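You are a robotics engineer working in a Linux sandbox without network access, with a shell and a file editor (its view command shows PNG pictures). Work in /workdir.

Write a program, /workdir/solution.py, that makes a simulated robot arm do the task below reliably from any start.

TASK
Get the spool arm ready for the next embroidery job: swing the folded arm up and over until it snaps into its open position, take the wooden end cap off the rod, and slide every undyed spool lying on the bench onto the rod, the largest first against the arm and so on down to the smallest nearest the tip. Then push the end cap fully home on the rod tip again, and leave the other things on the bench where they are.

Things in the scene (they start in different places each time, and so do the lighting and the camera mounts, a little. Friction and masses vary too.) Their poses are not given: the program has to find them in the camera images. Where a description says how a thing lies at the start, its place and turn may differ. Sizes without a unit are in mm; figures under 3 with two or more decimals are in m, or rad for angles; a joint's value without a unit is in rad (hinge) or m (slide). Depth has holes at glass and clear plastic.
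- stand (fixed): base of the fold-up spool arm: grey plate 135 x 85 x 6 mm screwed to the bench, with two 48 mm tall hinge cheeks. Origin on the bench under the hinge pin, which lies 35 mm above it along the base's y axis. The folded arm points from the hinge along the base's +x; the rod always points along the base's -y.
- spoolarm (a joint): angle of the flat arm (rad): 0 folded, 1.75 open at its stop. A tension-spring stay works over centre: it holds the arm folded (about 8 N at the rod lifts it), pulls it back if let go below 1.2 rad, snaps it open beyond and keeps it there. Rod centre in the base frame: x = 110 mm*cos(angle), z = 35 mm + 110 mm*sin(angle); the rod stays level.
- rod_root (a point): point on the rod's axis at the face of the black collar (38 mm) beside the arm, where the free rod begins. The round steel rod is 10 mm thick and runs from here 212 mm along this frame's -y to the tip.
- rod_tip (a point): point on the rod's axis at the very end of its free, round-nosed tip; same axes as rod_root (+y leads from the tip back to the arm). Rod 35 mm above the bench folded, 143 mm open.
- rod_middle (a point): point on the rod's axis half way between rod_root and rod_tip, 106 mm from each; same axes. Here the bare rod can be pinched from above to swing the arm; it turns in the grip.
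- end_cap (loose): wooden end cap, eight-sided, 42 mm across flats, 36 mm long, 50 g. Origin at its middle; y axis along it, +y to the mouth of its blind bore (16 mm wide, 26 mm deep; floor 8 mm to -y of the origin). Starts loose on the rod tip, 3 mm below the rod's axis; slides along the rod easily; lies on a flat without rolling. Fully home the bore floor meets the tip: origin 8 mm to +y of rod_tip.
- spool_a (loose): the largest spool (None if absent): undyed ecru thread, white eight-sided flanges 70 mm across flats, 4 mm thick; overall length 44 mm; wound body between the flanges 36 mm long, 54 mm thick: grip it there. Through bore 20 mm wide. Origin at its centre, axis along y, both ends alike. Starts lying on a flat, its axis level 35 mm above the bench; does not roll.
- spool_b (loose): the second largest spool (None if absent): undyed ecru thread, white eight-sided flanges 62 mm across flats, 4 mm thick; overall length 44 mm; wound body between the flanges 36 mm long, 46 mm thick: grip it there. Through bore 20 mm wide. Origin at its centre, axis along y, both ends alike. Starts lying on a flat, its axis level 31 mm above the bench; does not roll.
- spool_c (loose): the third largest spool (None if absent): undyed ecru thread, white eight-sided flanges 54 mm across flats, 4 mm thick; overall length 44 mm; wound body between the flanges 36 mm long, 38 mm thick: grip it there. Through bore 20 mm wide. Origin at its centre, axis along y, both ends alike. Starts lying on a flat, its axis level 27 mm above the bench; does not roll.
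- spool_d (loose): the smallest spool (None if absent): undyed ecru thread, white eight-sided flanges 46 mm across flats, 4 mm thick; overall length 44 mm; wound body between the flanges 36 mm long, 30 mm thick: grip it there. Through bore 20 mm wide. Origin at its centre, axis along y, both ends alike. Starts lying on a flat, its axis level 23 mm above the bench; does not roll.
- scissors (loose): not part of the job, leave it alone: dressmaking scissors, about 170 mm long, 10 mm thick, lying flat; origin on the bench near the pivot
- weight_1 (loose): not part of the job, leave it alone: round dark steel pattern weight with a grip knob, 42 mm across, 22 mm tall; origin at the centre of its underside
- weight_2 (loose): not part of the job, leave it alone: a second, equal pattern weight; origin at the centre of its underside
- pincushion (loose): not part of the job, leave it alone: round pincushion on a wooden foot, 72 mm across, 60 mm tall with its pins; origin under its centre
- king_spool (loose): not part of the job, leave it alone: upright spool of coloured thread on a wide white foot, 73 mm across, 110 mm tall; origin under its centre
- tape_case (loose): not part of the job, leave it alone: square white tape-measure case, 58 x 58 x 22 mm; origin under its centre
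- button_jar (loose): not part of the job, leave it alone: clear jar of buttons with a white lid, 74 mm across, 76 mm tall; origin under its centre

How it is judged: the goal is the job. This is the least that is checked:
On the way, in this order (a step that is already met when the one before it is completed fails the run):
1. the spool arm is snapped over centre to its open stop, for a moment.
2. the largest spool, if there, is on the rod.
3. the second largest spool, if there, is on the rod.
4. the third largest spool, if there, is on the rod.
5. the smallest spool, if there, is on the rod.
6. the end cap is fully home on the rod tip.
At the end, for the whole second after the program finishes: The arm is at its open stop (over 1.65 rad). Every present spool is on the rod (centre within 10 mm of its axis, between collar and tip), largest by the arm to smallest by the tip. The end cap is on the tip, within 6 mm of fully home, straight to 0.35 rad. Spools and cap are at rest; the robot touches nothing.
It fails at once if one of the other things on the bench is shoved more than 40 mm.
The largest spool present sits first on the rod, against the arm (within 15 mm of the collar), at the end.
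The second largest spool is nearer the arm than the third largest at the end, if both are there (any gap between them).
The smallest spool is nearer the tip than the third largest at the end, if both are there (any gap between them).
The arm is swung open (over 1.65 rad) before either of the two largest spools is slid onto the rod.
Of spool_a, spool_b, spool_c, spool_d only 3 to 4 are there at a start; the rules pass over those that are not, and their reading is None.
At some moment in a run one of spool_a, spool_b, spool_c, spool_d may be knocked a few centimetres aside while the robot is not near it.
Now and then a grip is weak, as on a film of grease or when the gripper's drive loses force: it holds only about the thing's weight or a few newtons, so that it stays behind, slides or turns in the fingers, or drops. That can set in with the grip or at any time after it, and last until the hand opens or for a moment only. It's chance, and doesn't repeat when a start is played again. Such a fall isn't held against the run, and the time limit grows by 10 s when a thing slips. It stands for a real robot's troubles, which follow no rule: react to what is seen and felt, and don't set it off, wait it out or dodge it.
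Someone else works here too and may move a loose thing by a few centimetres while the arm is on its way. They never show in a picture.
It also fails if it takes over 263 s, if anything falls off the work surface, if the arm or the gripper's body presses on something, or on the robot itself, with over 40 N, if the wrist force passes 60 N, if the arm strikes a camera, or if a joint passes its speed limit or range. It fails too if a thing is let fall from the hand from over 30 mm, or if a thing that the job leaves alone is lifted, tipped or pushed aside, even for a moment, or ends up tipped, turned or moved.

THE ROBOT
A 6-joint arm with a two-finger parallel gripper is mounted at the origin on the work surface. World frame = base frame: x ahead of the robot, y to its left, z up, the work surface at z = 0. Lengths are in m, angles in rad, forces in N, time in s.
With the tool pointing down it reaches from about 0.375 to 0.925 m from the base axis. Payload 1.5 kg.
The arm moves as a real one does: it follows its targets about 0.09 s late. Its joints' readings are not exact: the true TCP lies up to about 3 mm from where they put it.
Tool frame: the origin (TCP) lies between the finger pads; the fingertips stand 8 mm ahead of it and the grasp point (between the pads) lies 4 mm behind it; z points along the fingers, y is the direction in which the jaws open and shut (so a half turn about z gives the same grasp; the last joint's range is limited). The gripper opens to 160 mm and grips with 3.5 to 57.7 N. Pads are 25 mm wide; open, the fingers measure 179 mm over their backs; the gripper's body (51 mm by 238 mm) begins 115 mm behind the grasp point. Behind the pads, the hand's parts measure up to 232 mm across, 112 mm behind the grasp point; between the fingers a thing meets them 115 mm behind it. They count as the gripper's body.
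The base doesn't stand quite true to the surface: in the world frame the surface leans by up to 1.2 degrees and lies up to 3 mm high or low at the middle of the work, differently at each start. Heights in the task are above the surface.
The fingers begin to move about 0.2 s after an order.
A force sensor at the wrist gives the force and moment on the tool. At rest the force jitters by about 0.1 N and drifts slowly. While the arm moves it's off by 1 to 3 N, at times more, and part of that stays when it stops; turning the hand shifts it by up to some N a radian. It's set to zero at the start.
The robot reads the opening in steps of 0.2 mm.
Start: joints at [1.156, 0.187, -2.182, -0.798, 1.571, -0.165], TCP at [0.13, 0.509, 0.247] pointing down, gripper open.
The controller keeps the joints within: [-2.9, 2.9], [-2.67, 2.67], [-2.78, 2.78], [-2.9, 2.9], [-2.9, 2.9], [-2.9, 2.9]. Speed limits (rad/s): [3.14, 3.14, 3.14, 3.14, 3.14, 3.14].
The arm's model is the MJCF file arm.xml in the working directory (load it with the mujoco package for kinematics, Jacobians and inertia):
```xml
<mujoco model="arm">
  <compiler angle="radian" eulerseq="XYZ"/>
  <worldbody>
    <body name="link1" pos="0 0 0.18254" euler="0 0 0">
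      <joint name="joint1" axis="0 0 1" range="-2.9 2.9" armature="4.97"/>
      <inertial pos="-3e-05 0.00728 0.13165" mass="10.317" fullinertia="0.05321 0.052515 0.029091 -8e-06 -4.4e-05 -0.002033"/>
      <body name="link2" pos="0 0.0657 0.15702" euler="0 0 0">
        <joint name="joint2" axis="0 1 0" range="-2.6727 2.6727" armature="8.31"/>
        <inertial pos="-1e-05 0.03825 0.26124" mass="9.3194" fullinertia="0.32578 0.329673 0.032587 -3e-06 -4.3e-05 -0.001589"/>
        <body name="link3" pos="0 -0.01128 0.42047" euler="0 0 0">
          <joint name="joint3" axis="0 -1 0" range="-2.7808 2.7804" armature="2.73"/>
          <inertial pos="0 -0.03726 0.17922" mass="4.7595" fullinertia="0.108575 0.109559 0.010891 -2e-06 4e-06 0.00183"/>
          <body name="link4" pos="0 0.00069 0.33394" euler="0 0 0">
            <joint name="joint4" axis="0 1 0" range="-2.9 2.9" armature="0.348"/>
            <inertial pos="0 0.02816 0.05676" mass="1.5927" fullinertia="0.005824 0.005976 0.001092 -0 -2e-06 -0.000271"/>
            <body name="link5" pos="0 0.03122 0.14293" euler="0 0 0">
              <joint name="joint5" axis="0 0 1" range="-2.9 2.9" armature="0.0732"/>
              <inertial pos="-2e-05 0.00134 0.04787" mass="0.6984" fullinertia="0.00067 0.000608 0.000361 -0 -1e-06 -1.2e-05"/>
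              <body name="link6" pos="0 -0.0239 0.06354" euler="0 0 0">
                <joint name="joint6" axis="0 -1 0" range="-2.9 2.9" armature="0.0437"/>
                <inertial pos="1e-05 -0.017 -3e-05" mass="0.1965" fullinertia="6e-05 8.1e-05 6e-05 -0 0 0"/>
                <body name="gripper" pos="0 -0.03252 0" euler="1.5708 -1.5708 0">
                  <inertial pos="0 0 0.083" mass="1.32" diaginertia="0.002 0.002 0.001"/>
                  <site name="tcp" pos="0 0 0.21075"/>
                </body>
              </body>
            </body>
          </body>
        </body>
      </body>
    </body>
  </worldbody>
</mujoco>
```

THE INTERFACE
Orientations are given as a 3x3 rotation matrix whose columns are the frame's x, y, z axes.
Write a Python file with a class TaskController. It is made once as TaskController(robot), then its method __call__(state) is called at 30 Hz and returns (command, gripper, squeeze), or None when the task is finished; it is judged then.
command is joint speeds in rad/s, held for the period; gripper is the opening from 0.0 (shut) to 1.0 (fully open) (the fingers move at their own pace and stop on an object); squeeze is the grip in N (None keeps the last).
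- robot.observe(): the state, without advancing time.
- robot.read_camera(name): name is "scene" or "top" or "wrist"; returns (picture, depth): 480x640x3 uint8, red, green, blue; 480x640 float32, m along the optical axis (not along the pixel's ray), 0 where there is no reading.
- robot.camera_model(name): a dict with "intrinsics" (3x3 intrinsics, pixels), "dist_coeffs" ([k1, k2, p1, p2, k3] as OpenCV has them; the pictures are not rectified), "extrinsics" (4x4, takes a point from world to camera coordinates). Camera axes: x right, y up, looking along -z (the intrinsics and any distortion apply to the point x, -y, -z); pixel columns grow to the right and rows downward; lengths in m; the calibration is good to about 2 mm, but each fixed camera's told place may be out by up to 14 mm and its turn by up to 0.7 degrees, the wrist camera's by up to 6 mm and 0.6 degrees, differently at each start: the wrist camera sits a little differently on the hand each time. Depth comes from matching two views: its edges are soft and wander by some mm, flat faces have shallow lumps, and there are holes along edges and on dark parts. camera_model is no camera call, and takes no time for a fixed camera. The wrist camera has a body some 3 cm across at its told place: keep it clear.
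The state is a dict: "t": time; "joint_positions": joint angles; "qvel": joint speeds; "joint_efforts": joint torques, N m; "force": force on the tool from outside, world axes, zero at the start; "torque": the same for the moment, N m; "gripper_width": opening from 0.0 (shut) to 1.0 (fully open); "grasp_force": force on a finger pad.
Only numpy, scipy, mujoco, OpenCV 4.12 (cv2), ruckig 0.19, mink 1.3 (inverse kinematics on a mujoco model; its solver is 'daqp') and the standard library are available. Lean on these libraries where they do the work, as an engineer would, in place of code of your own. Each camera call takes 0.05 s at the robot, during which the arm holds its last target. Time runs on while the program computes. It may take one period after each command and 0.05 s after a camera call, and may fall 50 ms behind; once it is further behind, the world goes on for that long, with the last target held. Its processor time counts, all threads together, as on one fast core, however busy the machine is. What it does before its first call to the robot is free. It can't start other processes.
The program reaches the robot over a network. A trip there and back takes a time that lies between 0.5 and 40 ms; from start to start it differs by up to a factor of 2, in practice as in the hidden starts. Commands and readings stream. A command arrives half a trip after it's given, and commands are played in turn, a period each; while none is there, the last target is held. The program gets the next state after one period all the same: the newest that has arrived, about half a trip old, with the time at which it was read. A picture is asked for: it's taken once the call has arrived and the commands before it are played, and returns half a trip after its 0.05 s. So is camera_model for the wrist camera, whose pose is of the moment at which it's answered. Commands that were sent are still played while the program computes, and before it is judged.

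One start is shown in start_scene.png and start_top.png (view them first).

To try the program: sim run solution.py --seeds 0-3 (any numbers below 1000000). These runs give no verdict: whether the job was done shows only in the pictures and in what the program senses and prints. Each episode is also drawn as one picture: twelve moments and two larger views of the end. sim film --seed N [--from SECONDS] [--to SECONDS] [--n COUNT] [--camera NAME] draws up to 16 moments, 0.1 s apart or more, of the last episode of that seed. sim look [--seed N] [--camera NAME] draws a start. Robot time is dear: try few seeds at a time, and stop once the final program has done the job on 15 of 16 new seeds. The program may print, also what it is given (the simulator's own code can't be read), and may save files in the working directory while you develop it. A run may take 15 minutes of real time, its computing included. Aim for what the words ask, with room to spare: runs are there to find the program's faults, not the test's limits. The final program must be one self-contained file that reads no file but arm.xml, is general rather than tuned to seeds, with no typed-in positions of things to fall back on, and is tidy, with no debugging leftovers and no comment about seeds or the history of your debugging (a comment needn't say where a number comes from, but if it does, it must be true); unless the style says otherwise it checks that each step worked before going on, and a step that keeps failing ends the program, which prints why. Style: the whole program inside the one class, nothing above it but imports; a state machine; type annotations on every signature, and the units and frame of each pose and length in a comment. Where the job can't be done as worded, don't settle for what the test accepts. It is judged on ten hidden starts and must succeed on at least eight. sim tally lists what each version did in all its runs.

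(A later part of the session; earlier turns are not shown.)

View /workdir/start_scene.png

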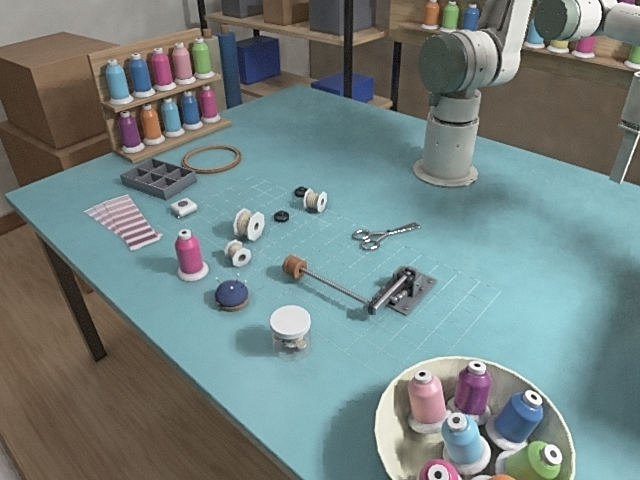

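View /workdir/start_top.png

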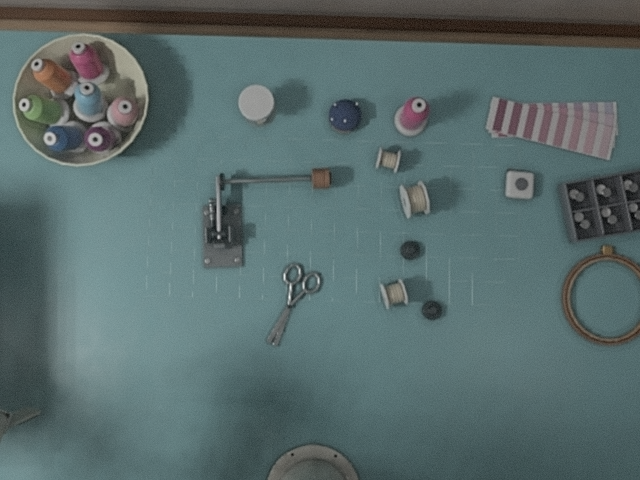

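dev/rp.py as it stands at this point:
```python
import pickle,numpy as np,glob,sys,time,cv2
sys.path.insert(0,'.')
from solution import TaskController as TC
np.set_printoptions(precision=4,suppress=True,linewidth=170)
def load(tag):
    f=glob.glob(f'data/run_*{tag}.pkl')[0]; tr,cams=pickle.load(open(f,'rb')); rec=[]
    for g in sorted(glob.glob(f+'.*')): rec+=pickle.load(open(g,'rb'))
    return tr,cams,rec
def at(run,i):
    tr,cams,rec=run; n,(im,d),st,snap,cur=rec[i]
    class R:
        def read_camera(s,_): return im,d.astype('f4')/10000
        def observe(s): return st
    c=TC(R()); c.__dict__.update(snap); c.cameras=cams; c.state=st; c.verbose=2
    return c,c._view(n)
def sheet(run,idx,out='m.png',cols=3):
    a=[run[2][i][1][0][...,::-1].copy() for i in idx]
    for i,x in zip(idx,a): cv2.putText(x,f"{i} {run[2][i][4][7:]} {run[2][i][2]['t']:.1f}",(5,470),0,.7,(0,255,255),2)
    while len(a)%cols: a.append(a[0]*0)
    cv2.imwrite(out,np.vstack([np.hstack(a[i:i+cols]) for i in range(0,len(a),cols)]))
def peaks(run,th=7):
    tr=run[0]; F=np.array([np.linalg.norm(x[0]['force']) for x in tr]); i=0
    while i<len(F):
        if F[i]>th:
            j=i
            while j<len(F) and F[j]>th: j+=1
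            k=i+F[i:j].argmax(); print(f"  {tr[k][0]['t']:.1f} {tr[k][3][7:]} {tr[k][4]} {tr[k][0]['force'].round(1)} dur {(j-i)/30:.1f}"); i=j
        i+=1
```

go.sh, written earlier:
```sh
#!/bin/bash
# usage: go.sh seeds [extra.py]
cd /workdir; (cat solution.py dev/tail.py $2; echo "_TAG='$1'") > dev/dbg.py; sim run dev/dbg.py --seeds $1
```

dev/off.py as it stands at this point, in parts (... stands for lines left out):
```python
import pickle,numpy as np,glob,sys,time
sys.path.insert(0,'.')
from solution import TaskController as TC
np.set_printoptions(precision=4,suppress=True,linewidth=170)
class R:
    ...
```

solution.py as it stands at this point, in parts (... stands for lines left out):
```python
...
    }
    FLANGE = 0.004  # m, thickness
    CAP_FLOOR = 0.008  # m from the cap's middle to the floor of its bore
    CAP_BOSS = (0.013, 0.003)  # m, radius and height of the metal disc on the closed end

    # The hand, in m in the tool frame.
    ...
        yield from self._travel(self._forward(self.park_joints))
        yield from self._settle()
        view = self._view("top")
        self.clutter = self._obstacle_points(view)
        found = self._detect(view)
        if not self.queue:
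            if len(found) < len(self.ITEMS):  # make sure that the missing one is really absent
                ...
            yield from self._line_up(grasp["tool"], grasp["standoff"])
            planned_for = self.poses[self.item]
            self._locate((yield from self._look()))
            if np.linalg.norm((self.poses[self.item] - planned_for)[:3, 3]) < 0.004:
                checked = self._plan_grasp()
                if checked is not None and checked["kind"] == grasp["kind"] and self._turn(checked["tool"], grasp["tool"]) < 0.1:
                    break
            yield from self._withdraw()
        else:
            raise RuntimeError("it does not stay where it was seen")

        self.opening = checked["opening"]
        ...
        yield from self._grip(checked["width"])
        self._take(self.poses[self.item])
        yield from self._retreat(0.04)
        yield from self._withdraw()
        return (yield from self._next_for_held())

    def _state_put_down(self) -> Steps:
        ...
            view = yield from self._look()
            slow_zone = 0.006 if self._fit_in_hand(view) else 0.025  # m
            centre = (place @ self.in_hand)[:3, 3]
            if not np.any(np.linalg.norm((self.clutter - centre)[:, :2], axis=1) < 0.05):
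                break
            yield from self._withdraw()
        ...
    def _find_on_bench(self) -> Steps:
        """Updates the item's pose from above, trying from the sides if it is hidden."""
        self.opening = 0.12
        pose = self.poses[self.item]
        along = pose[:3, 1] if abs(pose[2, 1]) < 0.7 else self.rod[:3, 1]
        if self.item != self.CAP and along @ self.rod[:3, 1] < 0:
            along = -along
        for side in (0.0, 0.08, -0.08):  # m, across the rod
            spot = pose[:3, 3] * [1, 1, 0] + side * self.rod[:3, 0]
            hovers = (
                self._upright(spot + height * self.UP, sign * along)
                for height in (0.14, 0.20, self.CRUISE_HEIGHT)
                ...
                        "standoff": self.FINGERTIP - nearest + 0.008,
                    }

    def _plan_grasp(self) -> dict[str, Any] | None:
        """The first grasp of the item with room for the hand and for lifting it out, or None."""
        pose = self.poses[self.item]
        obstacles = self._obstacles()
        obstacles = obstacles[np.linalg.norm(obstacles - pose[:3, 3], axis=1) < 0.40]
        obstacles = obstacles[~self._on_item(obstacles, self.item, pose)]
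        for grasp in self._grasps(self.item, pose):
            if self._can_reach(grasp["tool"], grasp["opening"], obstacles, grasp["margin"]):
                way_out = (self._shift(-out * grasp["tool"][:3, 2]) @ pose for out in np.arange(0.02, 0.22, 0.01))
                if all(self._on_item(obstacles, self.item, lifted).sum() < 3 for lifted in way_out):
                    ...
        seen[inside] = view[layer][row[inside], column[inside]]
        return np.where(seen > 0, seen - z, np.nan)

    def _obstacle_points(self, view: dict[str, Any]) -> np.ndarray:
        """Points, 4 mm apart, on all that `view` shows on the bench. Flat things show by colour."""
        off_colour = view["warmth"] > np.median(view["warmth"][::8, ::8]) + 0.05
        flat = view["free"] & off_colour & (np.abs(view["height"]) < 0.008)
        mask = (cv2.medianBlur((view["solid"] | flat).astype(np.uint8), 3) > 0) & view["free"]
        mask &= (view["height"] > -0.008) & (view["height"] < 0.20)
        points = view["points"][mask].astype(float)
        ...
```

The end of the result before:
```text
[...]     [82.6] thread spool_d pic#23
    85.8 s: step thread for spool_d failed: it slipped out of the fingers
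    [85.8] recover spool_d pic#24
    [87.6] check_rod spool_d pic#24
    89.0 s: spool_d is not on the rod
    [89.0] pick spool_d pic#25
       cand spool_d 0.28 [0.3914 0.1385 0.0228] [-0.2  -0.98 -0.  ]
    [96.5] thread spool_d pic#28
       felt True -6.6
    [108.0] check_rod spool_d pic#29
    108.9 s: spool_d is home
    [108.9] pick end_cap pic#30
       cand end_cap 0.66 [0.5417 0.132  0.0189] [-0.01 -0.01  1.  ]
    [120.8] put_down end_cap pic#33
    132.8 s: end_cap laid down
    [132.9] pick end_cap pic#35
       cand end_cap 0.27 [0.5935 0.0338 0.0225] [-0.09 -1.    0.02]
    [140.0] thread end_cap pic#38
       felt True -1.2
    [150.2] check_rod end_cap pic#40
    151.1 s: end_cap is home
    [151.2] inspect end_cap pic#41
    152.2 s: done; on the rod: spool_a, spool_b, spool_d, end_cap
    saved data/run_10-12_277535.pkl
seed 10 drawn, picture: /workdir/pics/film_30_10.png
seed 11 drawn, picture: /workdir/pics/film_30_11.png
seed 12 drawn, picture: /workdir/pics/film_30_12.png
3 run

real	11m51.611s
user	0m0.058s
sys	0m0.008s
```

```bash
cd /workdir; OMP_NUM_THREADS=1 python - <<'E'
import sys; sys.path.insert(0,'dev')
from rp import *
r=load('131717'); sheet(r,[30,33,43,44,45,46]); 
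for i in (43,44,45):
    c,v=at(r,i); c.verbose=0; old=len(c.clutter); c._update_clutter(v); t=v['tool']@c._shift([0,0,.055]); ce=(t@c.in_hand)[:3,3]
    k=np.linalg.norm((c.clutter-ce)[:,:2],axis=1)<.05; print(i,ce,v['tool'][:3,2],k.sum(),len(c.clutter)); print(c.clutter[k][:6], c._transform(np.linalg.inv(v['tool']),c.clutter[k][:6]))
r=load('782446'); sheet(r,[34,35,36,37,38,39],'m2.png')
for t in ('782446','131717','277535'): peaks(load(t),11.5)
E
```

View /workdir/m.png

View /workdir/m2.png

```text
43 [ 0.4738 -0.0228  0.0211] [ 0.1323  0.7044 -0.6974] 206 25111
[[ 0.4633 -0.0711  0.    ]
 [ 0.4667 -0.0719  0.    ]
 [ 0.4674 -0.068   0.    ]
 [ 0.4668 -0.0639  0.    ]
 [ 0.4661 -0.0598  0.    ]
 [ 0.4677 -0.055   0.    ]] [[ 0.0419  0.0001  0.0422]
 [ 0.0419 -0.0033  0.042 ]
 [ 0.0392 -0.0033  0.0449]
 [ 0.0365 -0.0019  0.0477]
 [ 0.0337 -0.0004  0.0505]
 [ 0.0302 -0.001   0.0541]]
44 [ 0.6091 -0.1124  0.0214] [ 0.1315  0.7009 -0.7011] 279 23695
[[ 0.5791 -0.1516  0.    ]
 [ 0.5787 -0.1479  0.    ]
 [ 0.5784 -0.1439  0.    ]
 [ 0.5794 -0.1396  0.    ]
 [ 0.5798 -0.1359  0.    ]
 [ 0.5827 -0.1509  0.    ]] [[0.0384 0.0221 0.0464]
 [0.0359 0.0232 0.0489]
 [0.0332 0.0243 0.0517]
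 [0.0301 0.024  0.0548]
 [0.0275 0.0244 0.0575]
 [0.0375 0.0187 0.0473]]
45 [ 0.4887 -0.0228  0.0212] [ 0.1329  0.708  -0.6935] 213 23899
[[ 0.4792 -0.0719  0.    ]
 [ 0.4791 -0.0677  0.    ]
 [ 0.4799 -0.063   0.    ]
 [ 0.4828 -0.0711  0.    ]
 [ 0.482  -0.0679  0.    ]
 [ 0.482  -0.0635  0.    ]] [[ 0.0424  0.0001  0.0416]
 [ 0.0396  0.0009  0.0445]
 [ 0.0363  0.001   0.0479]
 [ 0.0414 -0.0033  0.0426]
 [ 0.0393 -0.0019  0.0448]
 [ 0.0363 -0.0011  0.0479]]
```

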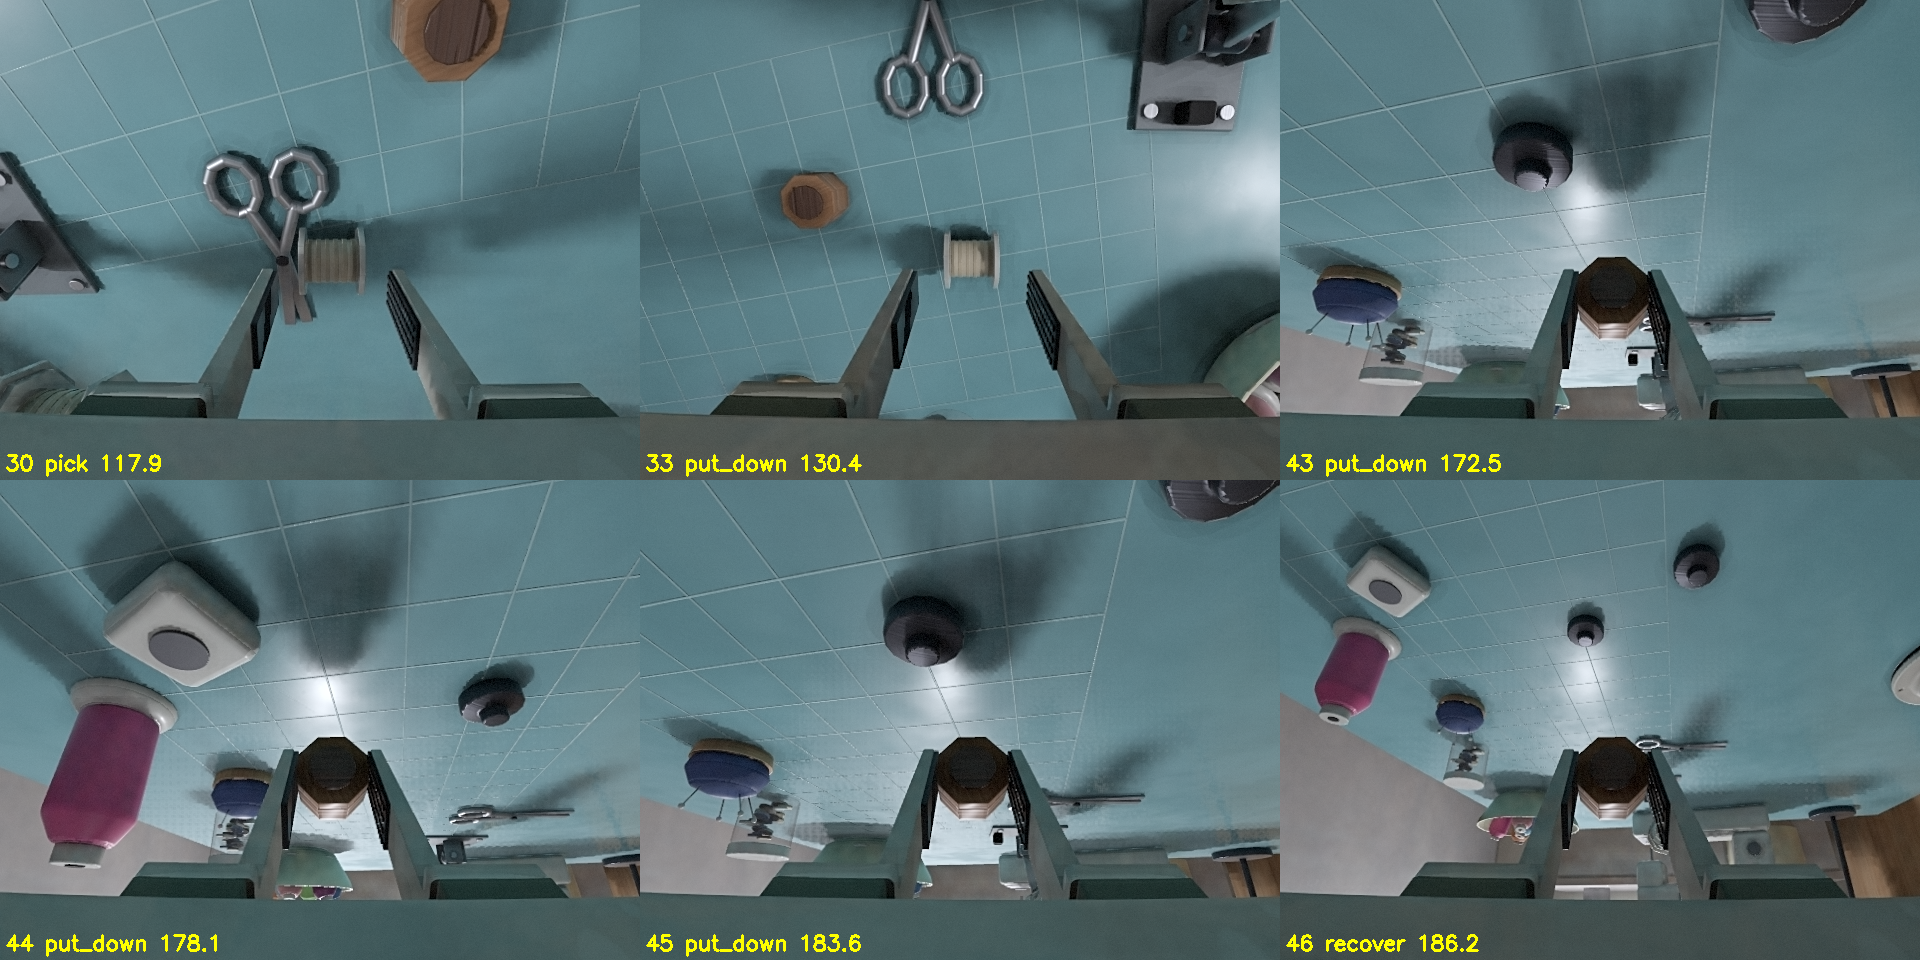

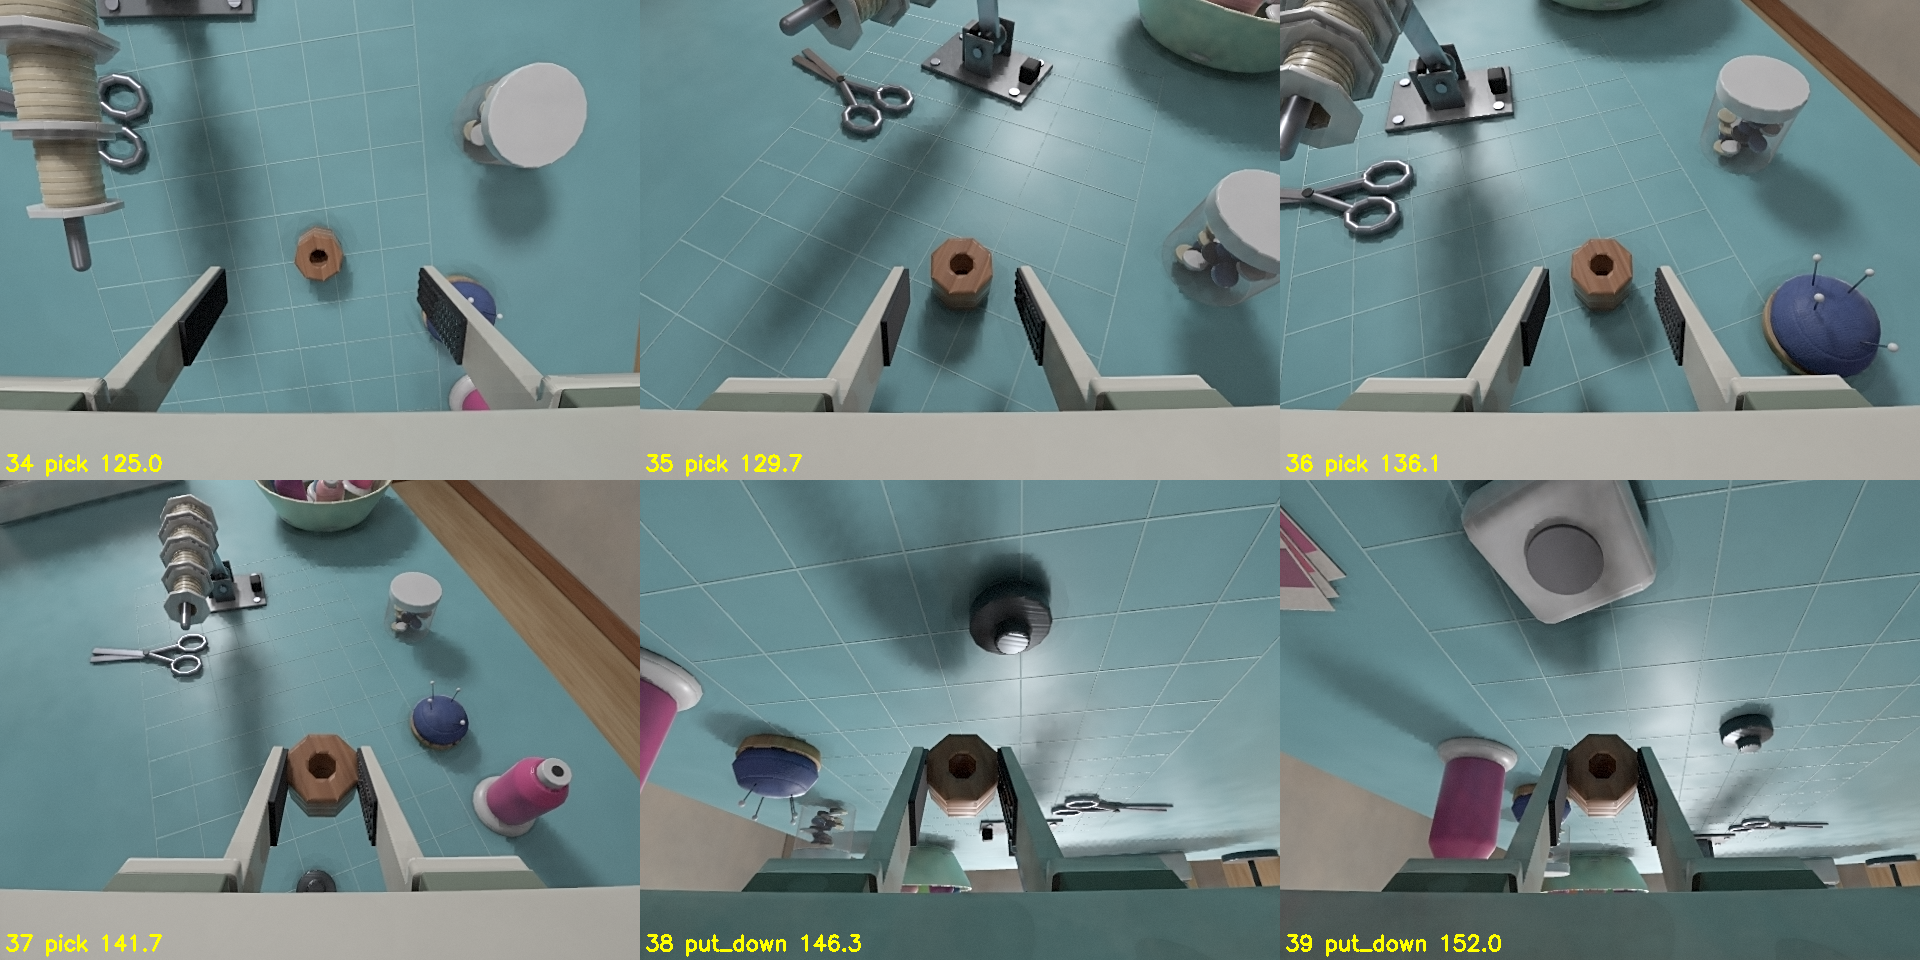

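```bash
cd /workdir; python - <<'E'
s=open('solution.py').read()
def rep(a,b,n=1):
    global s
    assert s.count(a)>=1,a
    s=s.replace(a,b)
def between(a,b,new):
    global s
    i=s.index(a); j=s.index(b,i); s=s[:i]+new+s[j:]
between('    def _obstacle_points','        mask = (cv2','''    def _obstacle_points(self, view: dict[str, Any], by_colour: bool = False) -> np.ndarray:
        """Points, 4 mm apart, on all that `view` shows on the bench.

        `by_colour` adds things that are too flat for a fixed camera's depth, at height zero.
        """
        off_colour = view["warmth"] > np.median(view["warmth"][::8, ::8]) + 0.05
        flat = off_colour & (np.abs(view["height"]) < 0.008) & by_colour
''')
rep('''        self.clutter = self._obstacle_points(view)
''','''        self.clutter = self._obstacle_points(view, by_colour=True)
''')
rep('''            if not np.any(np.linalg.norm((self.clutter - centre)[:, :2], axis=1) < 0.05):''','''            beneath = np.linalg.norm((self.clutter - centre)[:, :2], axis=1) < 0.05
            if np.count_nonzero(beneath & (self.clutter[:, 2] > 0.003)) < 3:''')
rep("radius and height of the metal disc on the closed end","radius and height of the raised disc on the closed end")
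between('            if np.linalg.norm((self.poses[self.item] - planned_for)','            yield from self._withdraw()\n        else:\n            raise RuntimeError("it does not stay','''            pose = self.poses[self.item]
            has_moved = np.linalg.norm((pose - planned_for)[:3, 3]) > 0.004
            is_reversed = self.item == self.CAP and pose[:3, 1] @ planned_for[:3, 1] < 0
            checked = None if has_moved or is_reversed else self._plan_grasp(like=grasp["tool"])
            if checked is not None:
                break
''')
rep('''    def _plan_grasp(self) -> dict[str, Any] | None:
        """The first grasp of the item with room for the hand and for lifting it out, or None."""''','''    def _plan_grasp(self, like: np.ndarray | None = None) -> dict[str, Any] | None:
        """The first grasp with room for the hand and for lifting the item out, or None.

        If a tool pose `like` is given, only grasps turned as it is are tried.
        """''')
rep('''            if self._can_reach(grasp["tool"], grasp["opening"], obstacles, grasp["margin"]):''','''            if like is not None and self._turn(grasp["tool"], like) > 0.1:
                continue
            if self._can_reach(grasp["tool"], grasp["opening"], obstacles, grasp["margin"]):''')
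open('dev/master.py','w').write(s)
E
cat > dev/build.sh <<'E'
#!/bin/bash
cd /workdir; grep -v -e '"verbose"' -e 'self.dbg' dev/master.py > solution.py
E
chmod +x dev/build.sh; sed -i 's/cat solution.py/cat dev\/master.py/' dev/go.sh; sed -i 's/from solution import/from master import/' dev/rp.py dev/off.py; dev/build.sh; cat -n solution.py | sed -n 1,620p
python - <<'E'
import sys; sys.path.insert(0,'dev')
from rp import *
r=load('131717'); c,v=at(r,30); print(v['height'][275:320:5,280:312:3].round(4)*1000)
E
```

```text
     1	from collections import Counter
     2	from collections.abc import Callable, Generator, Iterator
     3	from typing import Any
     4	
     5	import cv2
     6	import mink
     7	import mujoco
     8	import numpy as np
     9	import ruckig
    10	from scipy.optimize import least_squares
    11	from scipy.spatial import cKDTree
    12	from scipy.spatial.distance import cdist
    13	from scipy.spatial.transform import Rotation
    14	
    15	
    16	class TaskController:
    17	    """Opens the spool arm, threads the spools largest first and puts the end cap back.
    18	
    19	    A state machine: each `_state_*` method is a generator that yields one joint-speed command
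    20	    per period and returns the name of the next state. A check that fails raises RuntimeError,
    21	    which leads to the `recover` state, or ends the program if the step keeps failing.
    22	
    23	    Units are m, rad, N and s. A pose is a 4x4 matrix. Poses, points and directions are in the
    24	    bench frame (the robot's base frame, levelled so that the bench is z = 0) unless a comment
    25	    names another:
    26	      tool frame   origin at the TCP, z along the fingers, y the jaws, +x the camera's side
    27	      item frame   origin at the middle of a spool or the cap, y its axis (cap: +y to the mouth)
    28	      rod frame    origin on the rod's axis at the collar, -y to the tip, z up
    29	    A "view" is a dict made by `_view` from one picture, a "grasp" a dict made by `_grasps`.
    30	    """
    31	
    32	    Steps = Generator[np.ndarray, None, Any]
    33	
    34	    PERIOD = 1 / 30  # s
    35	    MAX_TRIES = 6  # of one step on one item
    36	
    37	    # The stand: lengths in m, angles in rad.
    38	    ARM_LENGTH = 0.110
    39	    HINGE_HEIGHT = 0.035
    40	    OPEN_ANGLE = 1.75
    41	    ROD_LENGTH = 0.212
    42	    ROD_RADIUS = 0.005
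    43	
    44	    # The items, largest spool first, in m: half the width across flats, the radius where it
    45	    # is gripped, half the length, and the radius of the bore.
    46	    CAP = "end_cap"
    47	    ITEMS = {
    48	        "spool_a": {"flat": 0.035, "body": 0.027, "half": 0.022, "bore": 0.010},
    49	        "spool_b": {"flat": 0.031, "body": 0.023, "half": 0.022, "bore": 0.010},
    50	        "spool_c": {"flat": 0.027, "body": 0.019, "half": 0.022, "bore": 0.010},
    51	        "spool_d": {"flat": 0.023, "body": 0.015, "half": 0.022, "bore": 0.010},
    52	        "end_cap": {"flat": 0.021, "body": 0.021, "half": 0.018, "bore": 0.008},
    53	    }
    54	    FLANGE = 0.004  # m, thickness
    55	    CAP_FLOOR = 0.008  # m from the cap's middle to the floor of its bore
    56	    CAP_BOSS = (0.013, 0.003)  # m, radius and height of the raised disc on the closed end
    57	
    58	    # The hand, in m in the tool frame.
    59	    MAX_OPENING = 0.160
    60	    FINGERTIP = 0.008  # z
    61	    PAD_TOP = -0.060  # z
    62	    PAD_HALF_WIDTH = 0.0125  # x
    63	    PAD_THICKNESS = 0.003  # y
    64	    GRASP_DEPTH = 0.004  # from the TCP back to the grasp point
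    65	    SQUEEZE = 22.0  # N
    66	
    67	    STAGING = 0.060  # m from the rod tip to the middle of an item waiting to be threaded
    68	    ENTRY_HEIGHT = 0.21  # m, a TCP height at which the empty hand clears the loaded rod
    69	    CRUISE_HEIGHT = 0.26  # m, a TCP height at which a held item clears the loaded rod
    70	    UP = np.array([0.0, 0.0, 1.0])
    71	
    72	    def __init__(self, robot: Any) -> None:
    73	        self.robot = robot
    74	        self.model = mujoco.MjModel.from_xml_path("arm.xml")
    75	        self.solver = mink.Configuration(self.model)
    76	        self.tcp_task = mink.FrameTask("tcp", "site", position_cost=1.0, orientation_cost=1.0)
    77	        self.joint_limits = [mink.ConfigurationLimit(self.model)]
    78	        self.surfaces = {name: self._sample_surface(name) for name in self.ITEMS}  # item frame
    79	        self.slips = [  # poses, tool axes: how an item may turn and slide between the pads
    80	            self._pose([0, turn, 0, x, 0, z])
    81	            for turn in np.linspace(-1.5, 1.5, 13)
    82	            for x in np.linspace(-0.018, 0.018, 7)
    83	            for z in np.linspace(-0.005, 0.020, 6)
    84	        ]
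    85	
    86	        self.state: dict[str, Any] = {}
    87	        self.joints = np.zeros(6)  # rad, the target that the commands have added up to
    88	        self.park_joints = np.zeros(6)  # rad, out of the fixed cameras' way
    89	        self.opening = self.MAX_OPENING  # m, ordered
    90	
    91	        self.bench = np.eye(4)  # pose of the bench frame in the base frame
    92	        self.mount = np.eye(4)  # pose of the wrist camera in the tool frame
    93	        self.cameras: dict[str, dict[str, Any]] = {}
    94	        self.top_shift = np.zeros(3)  # m, brings the top camera into line with the wrist camera
    95	        self.clutter = np.zeros((0, 3))  # m, points on everything seen on the bench
    96	        self.hinge = np.eye(4)  # pose with the rod frame's axes, on the hinge axis by the collar
    97	        self.rod = np.eye(4)  # pose of the rod frame
    98	        self.angle = 0.0  # rad, of the spool arm
    99	
   100	        self.poses: dict[str, np.ndarray] = {}  # where each item was last seen
   101	        self.queue: list[str] = []  # the items to go on the rod, in order
   102	        self.threaded: list[str] = []  # those that are on it and home
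   103	        self.is_open = False
   104	        self.is_uncapped = False
   105	        self.item = self.CAP  # the one being worked on
   106	        self.in_hand: np.ndarray | None = None  # pose of the held item in the tool frame
   107	        self.grip_width = 0.0  # m, of the present grip when it was made
   108	        self.machine = self._run()
   109	
   110	    def __call__(self, state: dict[str, Any]) -> tuple[np.ndarray, float, float] | None:
   111	        self.state = state
   112	        if self.in_hand is not None and self._is_gripping():  # should it fall, it is sought from here
   113	            self.poses[self.item] = self._tool() @ self.in_hand
   114	        speeds = next(self.machine, None)
   115	        if speeds is None:
   116	            return None
   117	        return speeds, self.opening / self.MAX_OPENING, self.SQUEEZE
   118	
   119	    # ------------------------------------------------------------------ state machine
   120	
   121	    def _run(self) -> Steps:
   122	        states = {
   123	            "calibrate": self._state_calibrate,
   124	            "survey": self._state_survey,
   125	            "find_stand": self._state_find_stand,
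   126	            "choose": self._state_choose,
   127	            "swing": self._state_swing,
   128	            "uncap": self._state_uncap,
   129	            "pick": self._state_pick,
   130	            "put_down": self._state_put_down,
   131	            "thread": self._state_thread,
   132	            "reseat": self._state_reseat,
   133	            "check_rod": self._state_check_rod,
   134	            "inspect": self._state_inspect,
   135	            "recover": self._state_recover,
   136	        }
   137	        tries: Counter[tuple[str, str]] = Counter()
   138	        name, trouble = "calibrate", "it has to be done over and over"
   139	        while name != "done":
   140	            tries[name, self.item] += name != "choose"
   141	            if tries[name, self.item] > self.MAX_TRIES * (2 if name == "recover" else 1):
   142	                self._report(f"giving up on step {name} for {self.item}: {trouble}")
   143	                return
   144	            try:
   145	                name = yield from states[name]()
   146	            except RuntimeError as error:
   147	                trouble = str(error)
   148	                self._report(f"step {name} for {self.item} failed: {trouble}")
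   149	                name = name if name == "calibrate" else "recover"
   150	        self._report(f"done; on the rod: {', '.join(self.threaded)}")
   151	
   152	    def _report(self, message: str) -> None:
   153	        print(f"{self.state['t']:.1f} s: {message}")
   154	
   155	    def _state_calibrate(self) -> Steps:
   156	        """Finds the wrist camera's true place on the hand, and the lean of the bench."""
   157	        yield from self._wait(0.2)
   158	        self.joints = np.array(self.state["joint_positions"])
   159	        self.park_joints = self.joints.copy()
   160	        for name in ("top", "scene", "wrist"):
   161	            self.cameras[name] = self._load_camera(name)
   162	        self.bench = np.eye(4)
   163	        self.mount = np.linalg.inv(self._tool()) @ self.cameras["wrist"]["pose"]
   164	        self.mount = self._fit_fingers(self._view("wrist")) @ self.mount
   165	        self.bench = self._view("wrist")["floor"]
   166	        return "survey"
   167	
   168	    def _state_survey(self) -> Steps:
   169	        """Parks the arm and finds the loose items with the fixed cameras."""
   170	        yield from self._travel(self._forward(self.park_joints))
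   171	        yield from self._settle()
   172	        view = self._view("top")
   173	        self.clutter = self._obstacle_points(view, by_colour=True)
   174	        found = self._detect(view)
   175	        if not self.queue:
   176	            if len(found) < len(self.ITEMS):  # make sure that the missing one is really absent
   177	                found = self._detect(self._view("top")) | found
   178	            spools = [name for name in self.ITEMS if name in found and name != self.CAP]
   179	            if len(spools) < 3 or self.CAP not in found:
   180	                raise RuntimeError(f"expected the cap and 3 or 4 spools, saw {sorted(found)}")
   181	            self.rod = self._rod_beside_cap(view, found[self.CAP][:3, 3])
   182	            self.poses = found
   183	            return "find_stand"
   184	        if self.item not in found:
   185	            found = self._detect(self._view("scene")) | found
   186	        self.poses |= found
   187	        self.is_uncapped |= self.is_open and self.CAP in found
   188	        return "choose"
   189	
   190	    def _state_find_stand(self) -> Steps:
   191	        """Measures the folded rod from close by; the hinge follows from it."""
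   192	        self.opening = self.MAX_OPENING
   193	        yield from self._travel(self._over_rod(0.55 * self.ROD_LENGTH, 0.085))
   194	        yield from self._settle()
   195	        self.bench = self.bench @ self._view("wrist")["floor"]
   196	        view = self._view("wrist")
   197	        cap = self._detect(view, self.poses[self.CAP][:3, 3]).get(self.CAP)
   198	        if cap is None:
   199	            raise RuntimeError("the wrist camera does not see the cap on the rod")
   200	        shift = (cap - self.poses[self.CAP])[:3, 3] * [1, 1, 0]
   201	        self.rod = self._rod_beside_cap(view, cap[:3, 3])
   202	        self.rod = self._fit_rod(view, 0.015, 0.165, turn=True)
   203	        self.rod = self._fit_collar(view)
   204	        self.hinge = self.rod @ self._shift([-self.ARM_LENGTH, 0, 0])
   205	
   206	        self.top_shift += shift
   207	        self.clutter += shift
   208	        self.poses = {name: self._shift(shift) @ pose for name, pose in self.poses.items()}
   209	        self._update_clutter(view)
   210	        self.queue = [name for name in self.ITEMS if name in self.poses]
   211	        self._report(f"to go on the rod: {', '.join(self.queue)}")
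   212	        return "choose"
   213	
   214	    def _state_choose(self) -> Steps:
   215	        """Picks the next step. Spools that the open rod would cover are moved out first."""
   216	        yield np.zeros(6)
   217	        if not self.is_open:
   218	            for count, name in enumerate(self.queue[:-1]):
   219	                if self._under_open_rod(self.poses[name], self.queue[:count]):
   220	                    self.item = name
   221	                    return "pick"
   222	            self.item = self.CAP
   223	            return "swing"
   224	        if not self.is_uncapped:
   225	            self.item = self.CAP
   226	            return "uncap"
   227	        if self.threaded == self.queue:
   228	            return "inspect"
   229	        self.item = self.queue[len(self.threaded)]
   230	        return "pick"
   231	
   232	    def _state_swing(self) -> Steps:
   233	        """Pinches the rod, carries it round the hinge to the stop and measures it there."""
   234	        yield from self._measure_arm()
   235	        if self.angle < self.OPEN_ANGLE - 0.05:
   236	            pinch = self._plan_pinch()
   237	            self.opening = 0.034
   238	            yield from self._travel(self._shift(0.035 * self.UP) @ pinch)
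   239	            yield from self._approach(pinch)
   240	            yield from self._grip(2 * self.ROD_RADIUS)
   241	            yield from self._follow_arc(pinch)
   242	            yield from self._release(0.050)
   243	            self.clutter = self.clutter[~self._on_arm(self.clutter)]
   244	            self.angle = self.OPEN_ANGLE
   245	            self.rod = self._rod_at(self.angle)
   246	            yield from self._retreat(0.05)
   247	            yield from self._measure_arm()
   248	        if self.angle < self.OPEN_ANGLE - 0.05:
   249	            raise RuntimeError(f"the arm stands at {self.angle:.2f} rad, not at its stop")
   250	        self.is_open = True
   251	        self._report(f"arm open at {self.angle:.2f} rad")
   252	        return "choose"
   253	
   254	    def _state_uncap(self) -> Steps:
   255	        """Pulls the cap straight off the rod."""
   256	        cap = yield from self._find_on_rod(self.CAP, self._home(self.CAP))
   257	        if cap is None:
   258	            raise RuntimeError("the cap is not on the rod")
   259	        yield from self._grip_on_rod(cap)
   260	        yield from self._slide(self._station(cap) - self.ROD_LENGTH - 0.030, 0.03, 12.0)
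   261	        yield from self._move(self._carry_to(self._on_axis(self.ROD_LENGTH + self.STAGING)), 0.1)
   262	        return (yield from self._next_for_held())
   263	
   264	    def _state_pick(self) -> Steps:
   265	        """Takes the item from the bench: ready to thread if possible, else to be moved."""
   266	        yield from self._find_on_bench()
   267	        for _ in range(4):
   268	            grasp = self._plan_grasp()
   269	            if grasp is None:
   270	                self.item = self._neighbour()
   271	                return "pick"
   272	            self.opening = grasp["opening"]
   273	            yield from self._line_up(grasp["tool"], grasp["standoff"])
   274	            planned_for = self.poses[self.item]
   275	            self._locate((yield from self._look()))
   276	            pose = self.poses[self.item]
   277	            has_moved = np.linalg.norm((pose - planned_for)[:3, 3]) > 0.004
   278	            is_reversed = self.item == self.CAP and pose[:3, 1] @ planned_for[:3, 1] < 0
< truncated lines 279-379 >
...    if at_rod:
   380	                    yield from self._slide(min(station - self.ROD_LENGTH - self.STAGING, 0.0), 0.04, 15.0)
   381	                return (yield from self._next_for_held())
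   382	        was_held = self.in_hand is not None
   383	        yield from self._release(max(self.opening, self._width() + 0.024))
   384	        yield from self._retreat(min(self.CRUISE_HEIGHT - self._target()[2, 3], 0.07))
   385	        yield from self._withdraw()
   386	        if at_rod and self.is_uncapped:
   387	            return "check_rod"
   388	        return "choose" if was_held and (self.is_uncapped or not self.is_open) else "survey"
   389	
   390	    # ------------------------------------------------------------------ steps shared by states
   391	
   392	    def _measure_arm(self) -> Steps:
   393	        """Looks at the rod from above and updates the arm's angle and the rod frame."""
   394	        self.opening = 0.10
   395	        yield from self._travel(self._over_rod(0.55 * self.ROD_LENGTH, 0.07))
   396	        view = yield from self._look()
   397	        points = self._transform(np.linalg.inv(self.hinge), view["points"][view["solid"]])
   398	        radius = np.hypot(points[:, 0], points[:, 2])
   399	        swept = (np.abs(radius - self.ARM_LENGTH) < 0.008) & (np.abs(points[:, 1] + 0.085) < 0.065)
   400	        angles = np.arctan2(points[swept, 2] - self.ROD_RADIUS, points[swept, 0])
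   401	        counts, edges = np.histogram(angles, bins=40, range=(-0.1, 1.9))
   402	        self.rod = self._rod_at(edges[np.argmax(counts)] + 0.025)
   403	        self.rod = self._fit_rod(view, 0.015, 0.165, turn=True)
   404	        self.rod = self._fit_collar(view)
   405	        root = self._transform(np.linalg.inv(self.hinge), self.rod[:3, 3])  # m, hinge frame
   406	        self.angle = float(np.arctan2(root[2], root[0]))
   407	
   408	    def _follow_arc(self, pinch: np.ndarray) -> Steps:
   409	        """Carries the rod, held at tool pose `pinch`, to just short of the arm's stop.
   410	
   411	        The radius gives way to the radial force, which takes up the error in the hinge's place.
   412	        """
   413	        rest = self._force()
   414	        start = self._rod_at(self.angle)[:3, 3]
   415	        give = 0.0  # m, radial
   416	        sweep = self.OPEN_ANGLE - 0.06 - self.angle
   417	        for (turned,) in self._profile([sweep], 0.4, 0.6):
   418	            angle = self.angle + turned
   419	            radial = self.hinge[:3, :3] @ [np.cos(angle), 0, np.sin(angle)]
   420	            force = self._force() - rest
   421	            give = np.clip(give + 0.0004 * (force @ radial) * self.PERIOD, -0.008, 0.008)
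   422	            if np.linalg.norm(force) > 35.0:
   423	                raise RuntimeError("the arm resists")
   424	            if self._width() < self.ROD_RADIUS:
   425	                raise RuntimeError("the rod slipped out of the fingers")
   426	            yield self._track(self._shift(self._rod_at(angle)[:3, 3] - start + give * radial) @ pinch)
   427	        yield from self._wait(0.2)
   428	
   429	    def _find_on_bench(self) -> Steps:
   430	        """Updates the item's pose from above, trying from the sides if it is hidden."""
   431	        self.opening = 0.12
   432	        pose = self.poses[self.item]
   433	        along = pose[:3, 1] if abs(pose[2, 1]) < 0.7 else self.rod[:3, 1]
   434	        if self.item != self.CAP and along @ self.rod[:3, 1] < 0:
   435	            along = -along
   436	        for side in (0.0, 0.08, -0.08):  # m, across the rod
   437	            spot = pose[:3, 3] * [1, 1, 0] + side * self.rod[:3, 0]
   438	            hovers = (
   439	                self._upright(spot + height * self.UP, sign * along)
   440	                for height in (0.14, 0.20, self.CRUISE_HEIGHT)
   441	                for sign in (1, -1)
   442	            )
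   443	            hover = next((h for h in hovers if self._can_reach(h, self.opening, self._obstacles(), 0.015)), None)
   444	            if hover is None:
   445	                continue
   446	            yield from self._travel(hover)
   447	            found = self._detect((yield from self._look()), pose[:3, 3])
   448	            if self.item in found:
   449	                self.poses[self.item] = found[self.item]
   450	                return
   451	        raise RuntimeError("it is not where it was last seen")
   452	
   453	    def _find_on_rod(self, name: str, station: float) -> Steps:
   454	        """Returns the pose of an item hanging on the rod at or beyond `station` (m), or None."""
   455	        self.opening = 0.10
   456	        yield from self._travel(self._over_rod(station, 0.07))
   457	        view = yield from self._look()
   458	        return self._seen_on_rod(view, name, station, self.ROD_LENGTH + 0.01 - station)
   459	
   460	    def _grip_on_rod(self, pose: np.ndarray) -> Steps:
   461	        """Grips the item hanging at `pose` and lifts it until its bore is free of the rod."""
   462	        size = self.ITEMS[self.item]
   463	        self.opening = 2 * size["body"] + 0.026
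   464	        tool = self._upright(pose[:3, 3] - self.GRASP_DEPTH * self.UP, self.rod[:3, 1])
   465	        yield from self._travel(self._shift((size["flat"] + 0.022) * self.UP) @ tool)
   466	        yield from self._approach(tool)
   467	        yield from self._grip(2 * size["body"])
   468	        self._take(pose)
   469	        lift = self._on_axis(self._station(pose)) - pose[:3, 3]
   470	        yield from self._move(self._shift(lift) @ tool, 0.02)
   471	
   472	    def _push_home(self) -> Steps:
   473	        """Slides the held item along the rod until it meets its stop, and lets go of it there."""
   474	        to_go = self._station(self._tool() @ self.in_hand) - self._home(self.item)
   475	        if to_go > 0.008:
   476	            if (yield from self._slide(to_go - 0.005, 0.06, 12.0)):
   477	                raise RuntimeError("it jams on the rod")
   478	            yield from self._wait(0.2)
   479	        felt = yield from self._slide(min(to_go, 0.008) + 0.006, 0.006, 4.0)
   480	        if self.item == self.CAP:  # it goes on only a little way, and may have slid in the fingers
   481	            is_seen = self._fit_in_hand((yield from self._look()))
   482	            if not is_seen or self._station(self._tool() @ self.in_hand) > self.ROD_LENGTH - 0.003:
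   483	                raise RuntimeError("it is not far enough on to be let go")
   484	        size = self.ITEMS[self.item]
   485	        play = size["bore"] - self.ROD_RADIUS
   486	        yield from self._glide(self._shift(-(play - 0.001) * self.UP) @ self._target(), 0.008, 2.5)
   487	        yield from self._release(2 * size["body"] + 0.030)
   488	        yield from self._retreat(0.06)
   489	
   490	    def _line_up(self, tool: np.ndarray, standoff: float) -> Steps:
   491	        """Goes to `standoff` (m) behind tool pose `tool`; a slanted hand comes in along its axis."""
   492	        near = tool @ self._shift([0, 0, -standoff])
   493	        yield from self._travel(self._entry(near))
   494	        yield from self._move(near, 0.12)
   495	
   496	    def _withdraw(self) -> Steps:
   497	        """Backs a slanted hand out along its axis, the way it came in."""
   498	        yield from self._move(self._entry(self._target()), 0.15)
   499	
   500	    def _entry(self, tool: np.ndarray) -> np.ndarray:
   501	        """Where the straight way in to tool pose `tool` begins: above the rod if the hand is slanted."""
   502	        if tool[2, 2] < -0.995:
   503	            return tool
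   504	        return tool @ self._shift([0, 0, max(self.ENTRY_HEIGHT - tool[2, 3], 0.0) / tool[2, 2]])
   505	
   506	    def _approach(self, tool: np.ndarray) -> Steps:
   507	        """Brings the open fingers round a thing, slowly enough to stop if they meet something."""
   508	        yield from self._await_fingers()
   509	        if (yield from self._glide(tool, 0.025, 5.0)):
   510	            raise RuntimeError("the fingers met something on the way in")
   511	        yield from self._wait(0.15)
   512	
   513	    def _retreat(self, distance: float) -> Steps:
   514	        """Moves back along the fingers by `distance` (m)."""
   515	        yield from self._move(self._target() @ self._shift([0, 0, -distance]), 0.15)
   516	
   517	    def _grip(self, width: float) -> Steps:
   518	        """Closes the fingers on something that should be `width` (m) wide."""
   519	        self.opening = 0.0
   520	        yield from self._wait(0.35)
   521	        yield from self._await_fingers()
   522	        self.grip_width = self._width()
   523	        if not -0.003 < self.grip_width - width < 0.0055:
   524	            raise RuntimeError(f"gripped {1000 * self.grip_width:.0f} mm, not {1000 * width:.0f} mm")
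   525	
   526	    def _take(self, pose: np.ndarray) -> None:
   527	        """Books the item at `pose` as held."""
   528	        self._book_in_hand(np.linalg.inv(self._tool()) @ pose)
   529	        self.clutter = self.clutter[~self._on_item(self.clutter, self.item, pose)]
   530	
   531	    def _release(self, opening: float) -> Steps:
   532	        """Opens the fingers to `opening` (m)."""
   533	        self.opening = min(opening, self.MAX_OPENING)
   534	        self.in_hand = None
   535	        yield from self._wait(0.35)
   536	        yield from self._await_fingers()
   537	
   538	    def _await_fingers(self) -> Steps:
   539	        """Waits until the fingers stand still."""
   540	        for _ in range(30):
   541	            before = self._width()
   542	            yield from self._wait(0.1)
   543	            if abs(self._width() - before) < 0.0003:
   544	                return
   545	
   546	    def _is_gripping(self) -> bool:
   547	        """Whether the fingers are shut on something thicker than the rod."""
   548	        return self.opening == 0.0 and self._width() > 3 * self.ROD_RADIUS
   549	
   550	    def _check_grip(self) -> None:
   551	        if not self._is_gripping():
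   552	            raise RuntimeError("it slipped out of the fingers")
   553	
   554	    def _next_for_held(self) -> Steps:
   555	        """Looks at the item just taken; returns the state that suits the way it is held."""
   556	        self._fit_in_hand((yield from self._look()))
   557	        return "thread" if self._is_ready_to_thread() else "put_down"
   558	
   559	    def _is_ready_to_thread(self) -> bool:
   560	        """Whether the item is the next one due and sits squarely and deep enough in the fingers."""
   561	        centre, axis = self.in_hand[:3, 3], self.in_hand[:3, 1]  # tool frame
   562	        return bool(
   563	            self.is_uncapped
   564	            and self.item == self.queue[len(self.threaded)]
   565	            and axis[0] > np.cos(0.25)
   566	            and abs(centre[0]) < 0.008
   567	            and -0.015 < centre[2] < 0.004
   568	        )
   569	
   570	    # ------------------------------------------------------------------ planning
   571	
   572	    def _grasps(self, name: str, pose: np.ndarray) -> Iterator[dict[str, Any]]:
   573	        """Ways to grip an item at `pose`, best first.
   574	
   575	        Each has its kind, the tool pose, the opening to come in with, the width to expect and
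   576	        the standoff behind the tool pose at which the fingertips are still clear of it (all m).
   577	        "body" is the grip for threading; "ends" and "standing" only serve to lay it down anew.
   578	        """
   579	        size = self.ITEMS[name]
   580	        centre, axis = pose[:3, 3], pose[:3, 1]
   581	        options = []  # kind, TCP, tool x, lean about tool x, slant about the jaws, width
   582	        if abs(axis[2]) > 0.7:
   583	            top = centre + 0.6 * size["half"] * self.UP
   584	            facets = [pose[:3, :3] @ [np.cos(roll), 0, np.sin(roll)] for roll in np.arange(8) * np.pi / 4]
   585	            for slant in (np.pi / 4, -np.pi / 4):
   586	                options += [("standing", top, facet, 0.0, slant, 2 * size["flat"]) for facet in facets]
   587	        else:
   588	            if name != self.CAP and axis @ self.rod[:3, 1] < 0:
   589	                axis = -axis
   590	            deep = centre - self.GRASP_DEPTH * self.UP
   591	            holds = [(deep, 0.0), (centre, 0.0)]
   592	            if name != self.CAP:  # a round body can be gripped by a leaning hand
   593	                holds += [(centre, lean) for lean in (0.2, -0.2, 0.35, -0.35, 0.5, -0.5)]
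   594	            for point, lean in holds:
   595	                options += [("body", point, s * axis, s * lean, 0.0, 2 * size["body"]) for s in (1, -1)]
   596	            across = np.cross(axis, self.UP)
   597	            rim = centre + (size["flat"] - 0.007) * self.UP  # held here, the hand's body passes over the rod
   598	            holds = [(centre, slant) for slant in (0.0, 0.25, 0.5, 0.75, -0.25, -0.5, -0.75, 0.95)]
   599	            holds += [(rim, slant) for slant in (0.0, 0.15, -0.15, 0.3, -0.3, 0.45, -0.45)]
   600	            for point, slant in holds:
   601	                options += [("ends", point, s * across, 0.0, slant, 2 * size["half"]) for s in (1, -1)]
   602	        for margin in (0.006, 0.0025):  # m, to other things
   603	            for kind, point, tool_x, lean, slant, width in options:
   604	                tool = self._upright(point, tool_x) @ self._pose([lean, slant, 0, 0, 0, 0])
   605	                nearest = self._transform(np.linalg.inv(tool) @ pose, self.surfaces[name])[:, 2].min()
   606	                for gap in (0.012, 0.005):  # m, between each pad and the item
   607	                    yield {
   608	                        "kind": kind,
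   609	                        "tool": tool,
   610	                        "opening": width + 2 * gap,
   611	                        "width": width,
   612	                        "margin": margin,
   613	                        "standoff": self.FINGERTIP - nearest + 0.008,
   614	                    }
   615	
   616	    def _plan_grasp(self, like: np.ndarray | None = None) -> dict[str, Any] | None:
   617	        """The first grasp with room for the hand and for lifting the item out, or None.
   618	
   619	        If a tool pose `like` is given, only grasps turned as it is are tried.
   620	        """
[[ 6.5  7.5  7.3  7.4  5.2  4.3 30.1 46.  44.4 37.5 37.9]
 [ 6.5  6.9  7.7  7.1  6.5  5.6 42.9 46.3 44.4 38.1 37.2]
 [ 6.2  7.1  6.9  7.8  7.   5.5 41.7 45.8 43.  16.7  0. ]
 [ 6.1  6.9  6.4  7.2  6.   5.  14.3 46.8 45.3  8.2 -0. ]
 [ 2.2  6.5  6.   6.   6.8  4.6  4.9 29.  29.8  2.8  0.7]
 [ 5.3  6.8  8.3  6.9  6.6  4.6  4.2  4.4  5.3  1.3 -0.1]
 [ 5.2  6.7  7.9  6.5  6.5  4.2  5.2  4.9  3.9  3.4 -0.3]
 [ 0.5  5.2  7.   6.7  7.2  1.1  4.4  4.5  5.   4.3  1. ]
 [ 0.4  1.   7.3  7.2  7.5  5.2  0.6  5.2  5.2  5.3  4.6]]
```

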